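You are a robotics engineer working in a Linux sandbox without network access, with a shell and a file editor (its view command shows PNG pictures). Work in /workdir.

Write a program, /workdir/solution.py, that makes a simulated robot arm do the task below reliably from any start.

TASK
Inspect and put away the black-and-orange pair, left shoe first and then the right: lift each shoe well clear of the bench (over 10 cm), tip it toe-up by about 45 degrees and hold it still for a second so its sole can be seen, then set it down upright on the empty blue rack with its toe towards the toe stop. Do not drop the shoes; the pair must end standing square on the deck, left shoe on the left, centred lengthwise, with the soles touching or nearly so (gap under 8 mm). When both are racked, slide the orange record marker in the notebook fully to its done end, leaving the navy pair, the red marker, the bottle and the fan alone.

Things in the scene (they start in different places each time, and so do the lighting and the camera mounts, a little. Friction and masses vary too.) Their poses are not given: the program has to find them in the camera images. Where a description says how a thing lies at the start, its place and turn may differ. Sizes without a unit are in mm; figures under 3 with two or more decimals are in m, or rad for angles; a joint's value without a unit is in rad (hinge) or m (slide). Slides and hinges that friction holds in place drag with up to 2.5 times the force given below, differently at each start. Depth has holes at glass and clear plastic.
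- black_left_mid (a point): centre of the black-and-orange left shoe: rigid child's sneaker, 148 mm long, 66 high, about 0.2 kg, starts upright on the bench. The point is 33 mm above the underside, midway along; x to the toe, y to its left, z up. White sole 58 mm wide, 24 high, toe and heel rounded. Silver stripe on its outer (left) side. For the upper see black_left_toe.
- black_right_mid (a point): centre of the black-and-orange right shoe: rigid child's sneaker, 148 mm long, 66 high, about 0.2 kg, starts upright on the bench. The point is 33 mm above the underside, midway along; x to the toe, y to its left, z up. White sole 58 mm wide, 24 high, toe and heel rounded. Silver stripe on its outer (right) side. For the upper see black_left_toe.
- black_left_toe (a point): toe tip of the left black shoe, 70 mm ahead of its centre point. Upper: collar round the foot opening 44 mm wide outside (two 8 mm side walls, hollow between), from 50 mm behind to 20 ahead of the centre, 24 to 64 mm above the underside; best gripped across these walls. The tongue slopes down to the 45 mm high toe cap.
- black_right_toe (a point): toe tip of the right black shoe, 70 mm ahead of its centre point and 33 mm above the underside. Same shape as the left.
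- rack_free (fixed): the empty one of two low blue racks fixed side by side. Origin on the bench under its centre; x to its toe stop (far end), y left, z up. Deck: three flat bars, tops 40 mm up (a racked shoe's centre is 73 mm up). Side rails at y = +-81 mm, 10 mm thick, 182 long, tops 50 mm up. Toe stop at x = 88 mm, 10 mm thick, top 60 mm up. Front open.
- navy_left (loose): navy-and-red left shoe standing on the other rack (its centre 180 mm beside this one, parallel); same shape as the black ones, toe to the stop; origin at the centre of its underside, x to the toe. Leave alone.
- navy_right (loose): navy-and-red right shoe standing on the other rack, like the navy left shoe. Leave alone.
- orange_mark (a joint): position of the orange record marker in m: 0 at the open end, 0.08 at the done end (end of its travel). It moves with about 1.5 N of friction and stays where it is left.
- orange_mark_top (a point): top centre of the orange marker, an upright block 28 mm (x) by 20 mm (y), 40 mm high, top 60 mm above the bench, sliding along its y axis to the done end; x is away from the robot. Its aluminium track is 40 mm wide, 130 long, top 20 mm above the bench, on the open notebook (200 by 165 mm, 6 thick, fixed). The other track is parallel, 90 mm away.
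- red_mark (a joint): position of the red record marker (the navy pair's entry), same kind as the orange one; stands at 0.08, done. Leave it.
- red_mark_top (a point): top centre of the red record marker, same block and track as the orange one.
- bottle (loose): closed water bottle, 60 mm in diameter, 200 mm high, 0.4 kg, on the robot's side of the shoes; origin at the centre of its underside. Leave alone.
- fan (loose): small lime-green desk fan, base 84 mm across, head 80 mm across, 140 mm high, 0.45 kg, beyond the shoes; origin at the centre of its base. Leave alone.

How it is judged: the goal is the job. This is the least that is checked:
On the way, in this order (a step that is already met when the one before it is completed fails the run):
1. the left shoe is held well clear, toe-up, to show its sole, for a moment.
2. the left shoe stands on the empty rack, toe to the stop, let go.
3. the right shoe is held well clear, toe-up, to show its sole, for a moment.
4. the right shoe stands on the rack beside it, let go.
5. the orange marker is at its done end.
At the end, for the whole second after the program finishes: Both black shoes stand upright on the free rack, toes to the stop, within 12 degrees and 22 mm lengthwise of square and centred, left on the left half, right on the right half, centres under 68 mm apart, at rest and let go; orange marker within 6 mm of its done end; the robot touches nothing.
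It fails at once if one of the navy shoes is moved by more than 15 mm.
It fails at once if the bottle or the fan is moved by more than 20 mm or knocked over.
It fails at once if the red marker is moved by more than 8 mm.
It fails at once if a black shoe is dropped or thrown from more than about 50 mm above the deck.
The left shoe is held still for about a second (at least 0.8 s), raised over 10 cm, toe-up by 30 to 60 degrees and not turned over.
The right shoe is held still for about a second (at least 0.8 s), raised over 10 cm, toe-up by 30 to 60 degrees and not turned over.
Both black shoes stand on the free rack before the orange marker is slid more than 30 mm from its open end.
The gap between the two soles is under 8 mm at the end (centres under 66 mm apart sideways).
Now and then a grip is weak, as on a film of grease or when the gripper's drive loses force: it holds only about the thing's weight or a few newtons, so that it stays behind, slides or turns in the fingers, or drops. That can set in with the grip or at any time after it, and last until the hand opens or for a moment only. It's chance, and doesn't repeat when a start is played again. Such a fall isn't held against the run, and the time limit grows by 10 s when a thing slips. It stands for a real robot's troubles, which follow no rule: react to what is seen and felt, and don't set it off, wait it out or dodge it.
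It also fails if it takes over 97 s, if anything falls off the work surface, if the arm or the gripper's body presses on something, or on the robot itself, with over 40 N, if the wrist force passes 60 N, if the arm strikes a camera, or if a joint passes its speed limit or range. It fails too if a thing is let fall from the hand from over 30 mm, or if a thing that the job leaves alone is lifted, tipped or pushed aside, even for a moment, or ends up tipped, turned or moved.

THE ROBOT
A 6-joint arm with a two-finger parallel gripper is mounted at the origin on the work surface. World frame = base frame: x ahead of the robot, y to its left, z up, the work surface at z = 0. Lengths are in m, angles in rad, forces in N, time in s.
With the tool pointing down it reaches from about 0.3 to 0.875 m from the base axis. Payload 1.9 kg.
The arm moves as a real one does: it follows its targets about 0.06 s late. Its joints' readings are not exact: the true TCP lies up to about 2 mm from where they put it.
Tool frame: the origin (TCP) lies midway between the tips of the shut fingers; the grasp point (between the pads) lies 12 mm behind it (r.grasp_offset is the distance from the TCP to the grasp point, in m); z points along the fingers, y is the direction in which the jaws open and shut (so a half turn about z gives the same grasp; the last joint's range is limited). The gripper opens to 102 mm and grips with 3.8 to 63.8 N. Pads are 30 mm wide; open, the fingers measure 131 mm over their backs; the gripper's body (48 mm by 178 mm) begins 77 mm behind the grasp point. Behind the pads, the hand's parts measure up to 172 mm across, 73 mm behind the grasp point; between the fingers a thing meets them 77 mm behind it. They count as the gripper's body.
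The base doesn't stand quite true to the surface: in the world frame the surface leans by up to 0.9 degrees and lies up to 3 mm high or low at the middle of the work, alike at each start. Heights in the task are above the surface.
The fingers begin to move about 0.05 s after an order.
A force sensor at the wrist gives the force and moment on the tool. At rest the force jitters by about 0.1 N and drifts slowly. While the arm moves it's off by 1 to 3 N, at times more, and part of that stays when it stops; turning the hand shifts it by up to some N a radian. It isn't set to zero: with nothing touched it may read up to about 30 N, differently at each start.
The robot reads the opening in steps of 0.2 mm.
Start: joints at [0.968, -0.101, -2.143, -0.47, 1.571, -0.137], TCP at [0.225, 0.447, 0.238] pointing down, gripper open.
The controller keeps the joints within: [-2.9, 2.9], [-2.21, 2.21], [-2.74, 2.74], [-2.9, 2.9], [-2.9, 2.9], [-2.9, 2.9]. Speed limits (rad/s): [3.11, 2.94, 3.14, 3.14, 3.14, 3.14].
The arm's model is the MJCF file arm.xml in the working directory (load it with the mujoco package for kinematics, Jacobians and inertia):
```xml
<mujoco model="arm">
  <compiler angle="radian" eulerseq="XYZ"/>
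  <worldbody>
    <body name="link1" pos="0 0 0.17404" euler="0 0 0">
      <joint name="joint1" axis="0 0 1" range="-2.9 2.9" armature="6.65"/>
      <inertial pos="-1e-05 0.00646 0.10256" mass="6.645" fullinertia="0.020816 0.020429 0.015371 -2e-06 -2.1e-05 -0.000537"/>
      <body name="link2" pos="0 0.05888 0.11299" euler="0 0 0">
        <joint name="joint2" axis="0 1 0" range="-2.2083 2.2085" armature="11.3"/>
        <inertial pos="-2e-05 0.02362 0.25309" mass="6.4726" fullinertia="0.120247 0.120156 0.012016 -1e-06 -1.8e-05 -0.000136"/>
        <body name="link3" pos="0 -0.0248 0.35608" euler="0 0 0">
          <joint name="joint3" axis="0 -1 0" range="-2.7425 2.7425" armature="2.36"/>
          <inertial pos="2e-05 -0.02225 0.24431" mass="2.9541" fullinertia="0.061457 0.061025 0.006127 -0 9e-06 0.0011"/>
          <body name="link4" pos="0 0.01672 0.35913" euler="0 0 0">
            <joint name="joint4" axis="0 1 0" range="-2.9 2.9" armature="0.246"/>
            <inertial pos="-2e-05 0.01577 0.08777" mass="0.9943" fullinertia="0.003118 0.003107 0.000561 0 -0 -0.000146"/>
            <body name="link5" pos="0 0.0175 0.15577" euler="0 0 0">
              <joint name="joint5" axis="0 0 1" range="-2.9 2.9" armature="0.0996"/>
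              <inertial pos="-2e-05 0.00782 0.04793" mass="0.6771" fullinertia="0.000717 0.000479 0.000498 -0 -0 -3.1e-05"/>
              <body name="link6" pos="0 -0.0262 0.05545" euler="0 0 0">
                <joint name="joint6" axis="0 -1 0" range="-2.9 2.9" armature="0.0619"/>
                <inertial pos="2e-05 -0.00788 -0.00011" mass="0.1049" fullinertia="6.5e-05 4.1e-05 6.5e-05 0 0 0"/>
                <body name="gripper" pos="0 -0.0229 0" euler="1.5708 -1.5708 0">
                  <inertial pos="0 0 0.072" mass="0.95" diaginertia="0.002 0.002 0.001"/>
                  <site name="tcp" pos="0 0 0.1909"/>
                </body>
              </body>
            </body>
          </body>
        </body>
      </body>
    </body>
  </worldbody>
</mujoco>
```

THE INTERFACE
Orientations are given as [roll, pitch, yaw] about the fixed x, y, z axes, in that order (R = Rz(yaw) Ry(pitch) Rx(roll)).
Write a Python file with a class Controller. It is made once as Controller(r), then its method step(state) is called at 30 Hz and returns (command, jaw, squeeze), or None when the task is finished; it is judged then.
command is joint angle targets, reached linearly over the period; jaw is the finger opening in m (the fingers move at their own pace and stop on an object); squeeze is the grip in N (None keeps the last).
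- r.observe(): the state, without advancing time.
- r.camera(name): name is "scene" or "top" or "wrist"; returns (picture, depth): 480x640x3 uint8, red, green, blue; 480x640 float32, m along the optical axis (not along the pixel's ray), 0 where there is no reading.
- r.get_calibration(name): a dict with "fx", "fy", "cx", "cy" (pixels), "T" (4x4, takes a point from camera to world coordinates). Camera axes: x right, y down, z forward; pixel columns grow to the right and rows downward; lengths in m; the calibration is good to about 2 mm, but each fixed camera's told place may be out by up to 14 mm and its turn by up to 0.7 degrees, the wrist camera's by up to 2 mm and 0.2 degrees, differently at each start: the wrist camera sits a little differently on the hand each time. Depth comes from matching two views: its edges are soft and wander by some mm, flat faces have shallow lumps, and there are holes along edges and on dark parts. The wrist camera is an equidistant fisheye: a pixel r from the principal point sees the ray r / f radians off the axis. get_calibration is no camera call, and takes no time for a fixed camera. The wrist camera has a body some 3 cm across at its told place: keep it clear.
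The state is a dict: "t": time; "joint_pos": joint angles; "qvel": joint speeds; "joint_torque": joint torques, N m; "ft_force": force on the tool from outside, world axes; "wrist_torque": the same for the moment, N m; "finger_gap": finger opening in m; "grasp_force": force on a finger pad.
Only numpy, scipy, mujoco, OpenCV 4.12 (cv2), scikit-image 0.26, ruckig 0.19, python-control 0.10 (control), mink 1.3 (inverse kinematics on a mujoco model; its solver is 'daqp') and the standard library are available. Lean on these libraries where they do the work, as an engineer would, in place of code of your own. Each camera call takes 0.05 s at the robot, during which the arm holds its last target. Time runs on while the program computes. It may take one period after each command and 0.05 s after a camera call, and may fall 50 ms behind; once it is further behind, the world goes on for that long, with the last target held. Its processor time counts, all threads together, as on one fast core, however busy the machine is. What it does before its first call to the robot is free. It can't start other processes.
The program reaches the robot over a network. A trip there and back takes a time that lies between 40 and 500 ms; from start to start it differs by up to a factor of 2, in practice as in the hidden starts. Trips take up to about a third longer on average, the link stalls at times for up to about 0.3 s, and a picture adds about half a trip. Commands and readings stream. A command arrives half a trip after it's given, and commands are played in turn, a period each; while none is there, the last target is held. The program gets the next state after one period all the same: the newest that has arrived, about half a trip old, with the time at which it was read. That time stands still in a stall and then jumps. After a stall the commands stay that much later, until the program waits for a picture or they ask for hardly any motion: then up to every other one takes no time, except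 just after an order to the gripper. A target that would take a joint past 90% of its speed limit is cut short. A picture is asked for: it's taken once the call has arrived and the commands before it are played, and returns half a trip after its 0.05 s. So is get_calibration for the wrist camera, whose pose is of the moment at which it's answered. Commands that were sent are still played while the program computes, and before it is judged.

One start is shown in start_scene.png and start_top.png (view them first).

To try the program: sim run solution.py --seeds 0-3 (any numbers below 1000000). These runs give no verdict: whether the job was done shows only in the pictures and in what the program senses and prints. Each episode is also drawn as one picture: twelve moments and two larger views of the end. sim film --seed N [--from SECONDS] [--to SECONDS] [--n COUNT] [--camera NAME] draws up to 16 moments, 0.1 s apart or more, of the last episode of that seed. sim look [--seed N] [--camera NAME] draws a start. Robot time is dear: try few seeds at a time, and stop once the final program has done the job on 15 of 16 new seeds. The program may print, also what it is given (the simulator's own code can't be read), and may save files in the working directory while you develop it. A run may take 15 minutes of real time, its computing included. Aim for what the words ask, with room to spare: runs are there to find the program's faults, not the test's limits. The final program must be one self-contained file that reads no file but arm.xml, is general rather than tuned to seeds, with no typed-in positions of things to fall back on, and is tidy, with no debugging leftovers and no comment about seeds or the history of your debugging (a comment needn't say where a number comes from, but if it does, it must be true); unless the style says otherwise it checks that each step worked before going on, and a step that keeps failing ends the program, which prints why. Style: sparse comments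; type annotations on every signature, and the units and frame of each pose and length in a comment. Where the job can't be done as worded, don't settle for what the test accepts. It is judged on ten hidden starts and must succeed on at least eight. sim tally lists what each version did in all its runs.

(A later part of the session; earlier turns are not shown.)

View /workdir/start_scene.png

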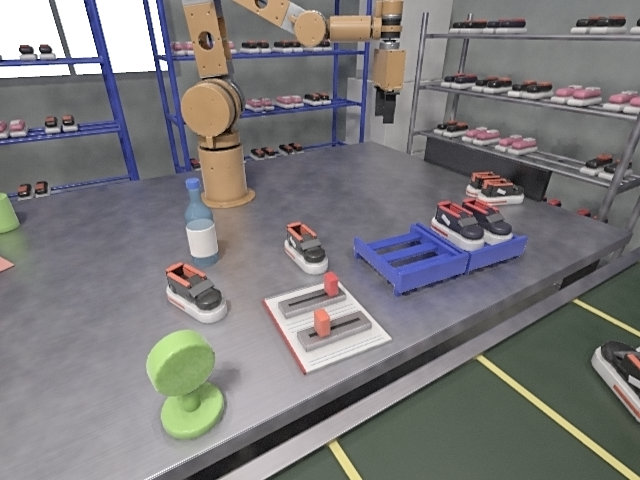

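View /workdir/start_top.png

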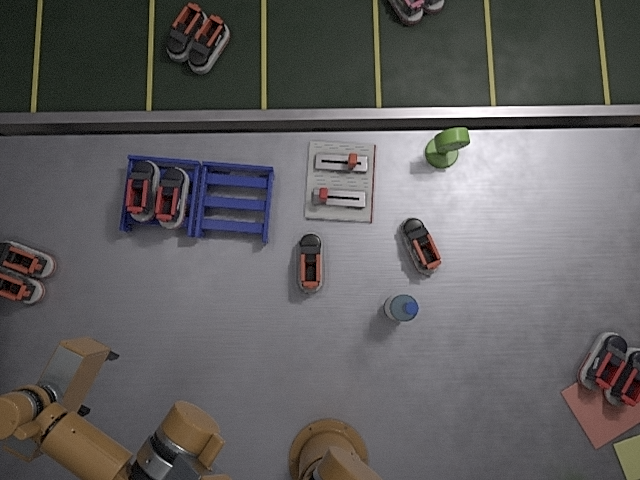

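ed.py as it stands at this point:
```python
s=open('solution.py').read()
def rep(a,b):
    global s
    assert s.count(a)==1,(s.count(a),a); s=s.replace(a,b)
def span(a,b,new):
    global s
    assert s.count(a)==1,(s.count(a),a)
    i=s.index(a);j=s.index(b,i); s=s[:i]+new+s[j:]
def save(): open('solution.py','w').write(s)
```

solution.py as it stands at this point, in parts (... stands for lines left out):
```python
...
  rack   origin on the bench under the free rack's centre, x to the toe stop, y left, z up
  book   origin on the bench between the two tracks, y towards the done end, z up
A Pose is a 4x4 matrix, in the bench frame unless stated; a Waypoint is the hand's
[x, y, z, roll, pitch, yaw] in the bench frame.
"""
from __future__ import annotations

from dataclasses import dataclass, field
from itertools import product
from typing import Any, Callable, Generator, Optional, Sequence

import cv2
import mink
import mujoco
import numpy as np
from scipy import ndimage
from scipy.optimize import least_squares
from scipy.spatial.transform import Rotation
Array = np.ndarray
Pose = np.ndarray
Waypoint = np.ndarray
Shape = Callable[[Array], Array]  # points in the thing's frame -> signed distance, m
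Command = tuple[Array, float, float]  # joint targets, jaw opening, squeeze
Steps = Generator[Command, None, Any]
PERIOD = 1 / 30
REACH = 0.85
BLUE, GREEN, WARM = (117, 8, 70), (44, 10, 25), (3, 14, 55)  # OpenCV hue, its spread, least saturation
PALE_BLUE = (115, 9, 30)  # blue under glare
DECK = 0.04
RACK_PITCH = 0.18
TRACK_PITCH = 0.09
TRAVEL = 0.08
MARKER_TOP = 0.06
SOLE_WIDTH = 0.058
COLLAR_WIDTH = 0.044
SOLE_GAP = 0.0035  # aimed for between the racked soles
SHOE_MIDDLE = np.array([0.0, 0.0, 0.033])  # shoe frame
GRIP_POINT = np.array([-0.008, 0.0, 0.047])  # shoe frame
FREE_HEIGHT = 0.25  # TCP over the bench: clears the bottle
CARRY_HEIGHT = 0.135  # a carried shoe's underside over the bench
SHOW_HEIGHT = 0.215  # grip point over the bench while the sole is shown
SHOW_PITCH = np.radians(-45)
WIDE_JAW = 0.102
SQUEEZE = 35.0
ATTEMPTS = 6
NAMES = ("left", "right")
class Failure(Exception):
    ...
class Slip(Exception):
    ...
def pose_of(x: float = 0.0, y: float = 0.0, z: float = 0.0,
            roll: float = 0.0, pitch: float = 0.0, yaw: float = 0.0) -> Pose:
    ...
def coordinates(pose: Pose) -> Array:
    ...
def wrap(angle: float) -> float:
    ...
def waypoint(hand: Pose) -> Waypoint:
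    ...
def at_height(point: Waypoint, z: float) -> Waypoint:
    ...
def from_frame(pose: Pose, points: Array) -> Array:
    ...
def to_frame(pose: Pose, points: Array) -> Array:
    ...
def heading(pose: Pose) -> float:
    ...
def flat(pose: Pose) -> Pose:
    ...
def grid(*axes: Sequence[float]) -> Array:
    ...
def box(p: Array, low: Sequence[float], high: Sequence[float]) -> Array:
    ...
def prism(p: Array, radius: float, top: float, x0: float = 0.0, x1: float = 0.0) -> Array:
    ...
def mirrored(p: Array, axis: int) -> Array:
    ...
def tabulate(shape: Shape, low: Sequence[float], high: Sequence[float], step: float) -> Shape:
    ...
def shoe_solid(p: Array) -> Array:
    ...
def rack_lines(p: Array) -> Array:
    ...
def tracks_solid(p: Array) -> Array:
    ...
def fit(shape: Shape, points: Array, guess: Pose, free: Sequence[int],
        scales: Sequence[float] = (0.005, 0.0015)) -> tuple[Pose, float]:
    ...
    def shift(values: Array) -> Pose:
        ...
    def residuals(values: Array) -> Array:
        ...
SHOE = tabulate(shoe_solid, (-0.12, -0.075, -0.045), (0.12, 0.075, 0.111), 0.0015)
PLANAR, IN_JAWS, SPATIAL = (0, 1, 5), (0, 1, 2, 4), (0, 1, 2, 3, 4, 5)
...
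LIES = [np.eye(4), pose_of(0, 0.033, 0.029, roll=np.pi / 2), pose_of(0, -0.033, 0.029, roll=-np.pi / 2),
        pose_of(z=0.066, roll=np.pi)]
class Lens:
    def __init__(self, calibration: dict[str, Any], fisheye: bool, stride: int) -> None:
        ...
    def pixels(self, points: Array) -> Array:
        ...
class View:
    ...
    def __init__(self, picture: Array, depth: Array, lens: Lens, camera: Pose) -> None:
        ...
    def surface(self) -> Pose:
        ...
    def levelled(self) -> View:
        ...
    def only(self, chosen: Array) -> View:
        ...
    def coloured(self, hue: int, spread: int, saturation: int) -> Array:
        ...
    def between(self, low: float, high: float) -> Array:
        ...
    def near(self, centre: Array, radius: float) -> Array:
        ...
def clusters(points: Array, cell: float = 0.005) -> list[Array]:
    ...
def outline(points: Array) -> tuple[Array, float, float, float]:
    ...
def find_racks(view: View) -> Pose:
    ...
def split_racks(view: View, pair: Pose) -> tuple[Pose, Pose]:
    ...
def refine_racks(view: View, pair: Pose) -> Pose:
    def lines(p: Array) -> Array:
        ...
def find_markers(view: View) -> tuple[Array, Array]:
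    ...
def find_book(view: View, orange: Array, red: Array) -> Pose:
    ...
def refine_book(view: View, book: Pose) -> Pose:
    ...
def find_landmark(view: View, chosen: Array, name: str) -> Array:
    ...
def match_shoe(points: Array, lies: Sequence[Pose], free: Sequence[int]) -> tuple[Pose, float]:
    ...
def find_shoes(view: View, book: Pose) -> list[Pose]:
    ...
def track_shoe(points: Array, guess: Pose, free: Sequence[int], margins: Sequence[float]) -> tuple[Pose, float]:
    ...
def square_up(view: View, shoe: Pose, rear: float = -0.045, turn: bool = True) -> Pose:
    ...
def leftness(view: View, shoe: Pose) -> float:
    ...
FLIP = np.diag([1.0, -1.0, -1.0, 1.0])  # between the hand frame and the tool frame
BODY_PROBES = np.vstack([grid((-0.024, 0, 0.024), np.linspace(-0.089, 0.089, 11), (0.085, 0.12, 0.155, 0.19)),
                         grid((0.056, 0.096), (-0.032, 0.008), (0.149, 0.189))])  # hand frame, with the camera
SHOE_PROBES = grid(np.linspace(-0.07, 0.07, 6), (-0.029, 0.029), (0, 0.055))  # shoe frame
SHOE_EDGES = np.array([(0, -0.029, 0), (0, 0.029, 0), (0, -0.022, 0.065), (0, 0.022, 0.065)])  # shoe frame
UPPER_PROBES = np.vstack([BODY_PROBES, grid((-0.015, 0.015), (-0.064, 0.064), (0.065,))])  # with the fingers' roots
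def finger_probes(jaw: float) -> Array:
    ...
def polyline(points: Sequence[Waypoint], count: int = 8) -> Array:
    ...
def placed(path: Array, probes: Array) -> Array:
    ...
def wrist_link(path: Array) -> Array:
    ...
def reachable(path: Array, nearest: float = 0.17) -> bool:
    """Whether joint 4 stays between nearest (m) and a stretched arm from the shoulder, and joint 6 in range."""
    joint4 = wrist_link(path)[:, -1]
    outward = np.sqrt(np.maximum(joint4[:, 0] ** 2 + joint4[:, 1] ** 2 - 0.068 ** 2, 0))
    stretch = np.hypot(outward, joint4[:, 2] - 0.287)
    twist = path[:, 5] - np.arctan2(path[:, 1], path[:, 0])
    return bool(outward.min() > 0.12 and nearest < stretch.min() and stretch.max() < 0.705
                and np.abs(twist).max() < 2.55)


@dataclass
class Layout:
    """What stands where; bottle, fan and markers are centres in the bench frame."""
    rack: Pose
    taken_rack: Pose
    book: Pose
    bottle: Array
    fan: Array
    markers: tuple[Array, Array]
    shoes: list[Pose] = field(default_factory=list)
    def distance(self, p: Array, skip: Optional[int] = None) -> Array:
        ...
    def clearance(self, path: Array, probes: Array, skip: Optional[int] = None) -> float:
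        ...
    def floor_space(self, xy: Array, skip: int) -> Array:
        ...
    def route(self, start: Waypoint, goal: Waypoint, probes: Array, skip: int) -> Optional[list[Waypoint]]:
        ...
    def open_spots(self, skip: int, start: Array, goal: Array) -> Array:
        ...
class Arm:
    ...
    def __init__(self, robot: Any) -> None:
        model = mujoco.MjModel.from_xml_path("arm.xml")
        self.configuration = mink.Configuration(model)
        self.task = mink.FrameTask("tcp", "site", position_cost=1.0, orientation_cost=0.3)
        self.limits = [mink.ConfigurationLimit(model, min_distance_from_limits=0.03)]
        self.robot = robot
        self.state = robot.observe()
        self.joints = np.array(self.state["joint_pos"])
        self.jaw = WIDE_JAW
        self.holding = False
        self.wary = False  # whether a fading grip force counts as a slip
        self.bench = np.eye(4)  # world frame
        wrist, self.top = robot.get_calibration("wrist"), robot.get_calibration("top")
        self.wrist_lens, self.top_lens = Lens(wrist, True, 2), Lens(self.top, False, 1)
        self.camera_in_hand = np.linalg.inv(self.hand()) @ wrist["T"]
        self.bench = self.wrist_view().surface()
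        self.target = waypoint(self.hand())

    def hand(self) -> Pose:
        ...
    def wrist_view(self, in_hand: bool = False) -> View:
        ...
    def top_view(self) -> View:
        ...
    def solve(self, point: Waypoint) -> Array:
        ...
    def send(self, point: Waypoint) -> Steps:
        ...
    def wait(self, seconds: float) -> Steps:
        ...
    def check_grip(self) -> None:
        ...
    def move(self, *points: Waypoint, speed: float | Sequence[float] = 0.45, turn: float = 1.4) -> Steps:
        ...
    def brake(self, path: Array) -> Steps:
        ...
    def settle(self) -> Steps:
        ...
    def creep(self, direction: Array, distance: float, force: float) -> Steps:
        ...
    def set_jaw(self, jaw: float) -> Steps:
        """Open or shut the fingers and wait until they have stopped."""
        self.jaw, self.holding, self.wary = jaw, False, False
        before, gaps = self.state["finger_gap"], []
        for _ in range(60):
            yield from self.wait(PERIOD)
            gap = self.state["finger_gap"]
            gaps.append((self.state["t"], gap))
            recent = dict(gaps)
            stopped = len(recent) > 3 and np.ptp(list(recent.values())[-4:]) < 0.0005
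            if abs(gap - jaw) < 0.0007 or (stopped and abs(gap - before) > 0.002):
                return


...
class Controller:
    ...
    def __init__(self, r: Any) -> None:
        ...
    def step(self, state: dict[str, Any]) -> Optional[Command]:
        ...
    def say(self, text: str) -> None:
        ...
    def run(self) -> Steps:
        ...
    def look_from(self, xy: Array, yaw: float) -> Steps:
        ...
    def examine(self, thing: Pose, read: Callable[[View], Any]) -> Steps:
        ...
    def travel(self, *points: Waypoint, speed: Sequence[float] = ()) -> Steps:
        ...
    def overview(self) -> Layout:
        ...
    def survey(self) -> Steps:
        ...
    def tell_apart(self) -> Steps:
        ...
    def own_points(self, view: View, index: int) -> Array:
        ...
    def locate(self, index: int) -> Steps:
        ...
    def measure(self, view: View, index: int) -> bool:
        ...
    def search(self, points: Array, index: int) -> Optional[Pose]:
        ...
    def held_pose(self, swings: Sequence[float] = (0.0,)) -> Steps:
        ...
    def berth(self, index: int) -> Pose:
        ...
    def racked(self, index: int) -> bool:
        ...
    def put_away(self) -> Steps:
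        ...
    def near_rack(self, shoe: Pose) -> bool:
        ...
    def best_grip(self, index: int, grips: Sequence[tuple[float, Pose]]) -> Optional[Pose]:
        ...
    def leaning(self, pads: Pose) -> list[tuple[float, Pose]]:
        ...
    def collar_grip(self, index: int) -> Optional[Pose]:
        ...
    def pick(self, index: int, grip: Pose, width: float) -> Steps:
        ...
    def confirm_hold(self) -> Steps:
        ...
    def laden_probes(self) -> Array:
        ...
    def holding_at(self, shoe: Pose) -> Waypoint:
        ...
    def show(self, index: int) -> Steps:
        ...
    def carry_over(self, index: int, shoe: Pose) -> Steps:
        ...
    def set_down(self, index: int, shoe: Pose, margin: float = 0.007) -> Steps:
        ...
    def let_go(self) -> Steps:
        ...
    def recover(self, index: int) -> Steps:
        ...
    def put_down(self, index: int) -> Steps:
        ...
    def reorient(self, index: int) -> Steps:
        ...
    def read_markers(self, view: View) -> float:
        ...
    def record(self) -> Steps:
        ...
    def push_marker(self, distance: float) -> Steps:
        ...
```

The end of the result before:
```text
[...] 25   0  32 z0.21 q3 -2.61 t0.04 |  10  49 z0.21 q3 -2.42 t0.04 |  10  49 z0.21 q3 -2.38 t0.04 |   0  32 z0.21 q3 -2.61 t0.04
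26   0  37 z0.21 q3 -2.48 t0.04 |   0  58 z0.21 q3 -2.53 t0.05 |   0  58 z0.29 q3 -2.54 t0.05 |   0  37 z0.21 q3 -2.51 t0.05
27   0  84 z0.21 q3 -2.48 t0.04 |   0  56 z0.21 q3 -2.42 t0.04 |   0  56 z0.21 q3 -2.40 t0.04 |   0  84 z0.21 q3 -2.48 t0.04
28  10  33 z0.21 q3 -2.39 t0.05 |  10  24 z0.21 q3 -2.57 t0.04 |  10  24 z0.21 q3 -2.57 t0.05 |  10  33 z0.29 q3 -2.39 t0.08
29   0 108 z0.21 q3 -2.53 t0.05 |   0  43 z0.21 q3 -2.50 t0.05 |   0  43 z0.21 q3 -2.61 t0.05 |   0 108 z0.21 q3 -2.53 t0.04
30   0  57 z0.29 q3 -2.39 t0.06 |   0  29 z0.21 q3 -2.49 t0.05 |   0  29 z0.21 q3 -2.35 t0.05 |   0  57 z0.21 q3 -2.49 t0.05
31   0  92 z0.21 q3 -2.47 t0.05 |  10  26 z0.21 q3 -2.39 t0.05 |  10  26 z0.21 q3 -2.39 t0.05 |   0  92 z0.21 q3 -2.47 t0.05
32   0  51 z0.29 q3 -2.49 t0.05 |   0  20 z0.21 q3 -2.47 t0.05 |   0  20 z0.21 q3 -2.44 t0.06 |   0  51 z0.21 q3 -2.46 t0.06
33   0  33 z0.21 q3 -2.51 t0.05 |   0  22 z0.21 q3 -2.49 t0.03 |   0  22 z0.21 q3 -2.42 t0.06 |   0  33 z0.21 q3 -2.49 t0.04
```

```bash
cd /workdir; cat > e10.py <<'E'
from ed import *
span('''        before, gaps = self.state["finger_gap"], []''','''            if abs(gap - jaw)''','''        before, gaps = self.state["finger_gap"], {}  # by time of reading, so that stale repeats count once
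        for _ in range(60):
            yield from self.wait(PERIOD)
            gap = gaps[self.state["t"]] = self.state["finger_gap"]
            stopped = len(gaps) > 3 and np.ptp(list(gaps.values())[-4:]) < 0.0005
''')
rep("    shoes: list[Pose] = field(default_factory=list)","    shoes: list[Pose]  # left, right, once they have been told apart")
rep("import dataclass, field","import dataclass")
rep("self.bench = np.eye(4)  # world frame","self.bench = np.eye(4)  # the bench frame's pose in the world frame")
save()
E
python e10.py; sim run solution.py --seeds 100-107
```

```text
seed 100: ran (47.12 s, 0.25 s of it while the program computed)
  peaks (forces smoothed over 0.04 s; joint_speed as a share of its limit): {'wrist_N': 10.07, 'joint_speed': 0.66}
  printed:
     21.6 s  the left shoe is racked
     38.4 s  the right shoe is racked
     45.8 s  done
seed 101: ran (50.18 s, 0.33 s of it while the program computed)
  peaks (forces smoothed over 0.04 s; joint_speed as a share of its limit): {'wrist_N': 11.87, 'joint_speed': 0.51}
  printed:
     21.4 s  the left shoe is racked
     38.9 s  the right shoe is racked
     48.9 s  done
seed 102: ran (50.13 s, 0.33 s of it while the program computed)
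  peaks (forces smoothed over 0.04 s; joint_speed as a share of its limit): {'wrist_N': 12.93, 'joint_speed': 0.61}
  printed:
     23.2 s  the left shoe is racked
     40.8 s  the right shoe is racked
     48.8 s  done
seed 103: ran (57.84 s, 0.34 s of it while the program computed)
  peaks (forces smoothed over 0.04 s; joint_speed as a share of its limit): {'wrist_N': 11.77, 'joint_speed': 0.65}
  printed:
     23.6 s  the left shoe is racked
     29.0 s  right shoe: the grip has lost its force
     29.2 s  right shoe: the shoe has left the fingers
     48.0 s  the right shoe is racked
     56.5 s  done
seed 104: ran (50.18 s, 0.29 s of it while the program computed)
  peaks (forces smoothed over 0.04 s; joint_speed as a share of its limit): {'wrist_N': 9.63, 'joint_speed': 0.71}
  printed:
     23.9 s  the left shoe is racked
     41.2 s  the right shoe is racked
     48.9 s  done
seed 105: ran (62.87 s, 0.45 s of it while the program computed)
  peaks (forces smoothed over 0.04 s; joint_speed as a share of its limit): {'wrist_N': 10.73, 'joint_speed': 0.7}
  printed:
      9.6 s  left shoe: the grip has lost its force
     30.8 s  the left shoe is racked
     49.5 s  the right shoe is racked
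     61.5 s  done
seed 106: ran (49.38 s, 0.28 s of it while the program computed)
  peaks (forces smoothed over 0.04 s; joint_speed as a share of its limit): {'wrist_N': 14.82, 'joint_speed': 0.7}
  printed:
     22.5 s  the left shoe is racked
     40.3 s  the right shoe is racked
     48.0 s  done
seed 107: ran (49.79 s, 0.17 s of it while the program computed)
  peaks (forces smoothed over 0.04 s; joint_speed as a share of its limit): {'wrist_N': 12.93, 'joint_speed': 0.5}
  printed:
     23.0 s  the left shoe is racked
     39.1 s  the right shoe is racked
     48.5 s  done
seed 100 drawn, picture: /workdir/pics/film_51_100.png
seed 101 drawn, picture: /workdir/pics/film_51_101.png
seed 102 drawn, picture: /workdir/pics/film_51_102.png
seed 103 drawn, picture: /workdir/pics/film_51_103.png
seed 104 drawn, picture: /workdir/pics/film_51_104.png
seed 105 drawn, picture: /workdir/pics/film_51_105.png
seed 106 drawn, picture: /workdir/pics/film_51_106.png
seed 107 drawn, picture: /workdir/pics/film_51_107.png
8 run
```

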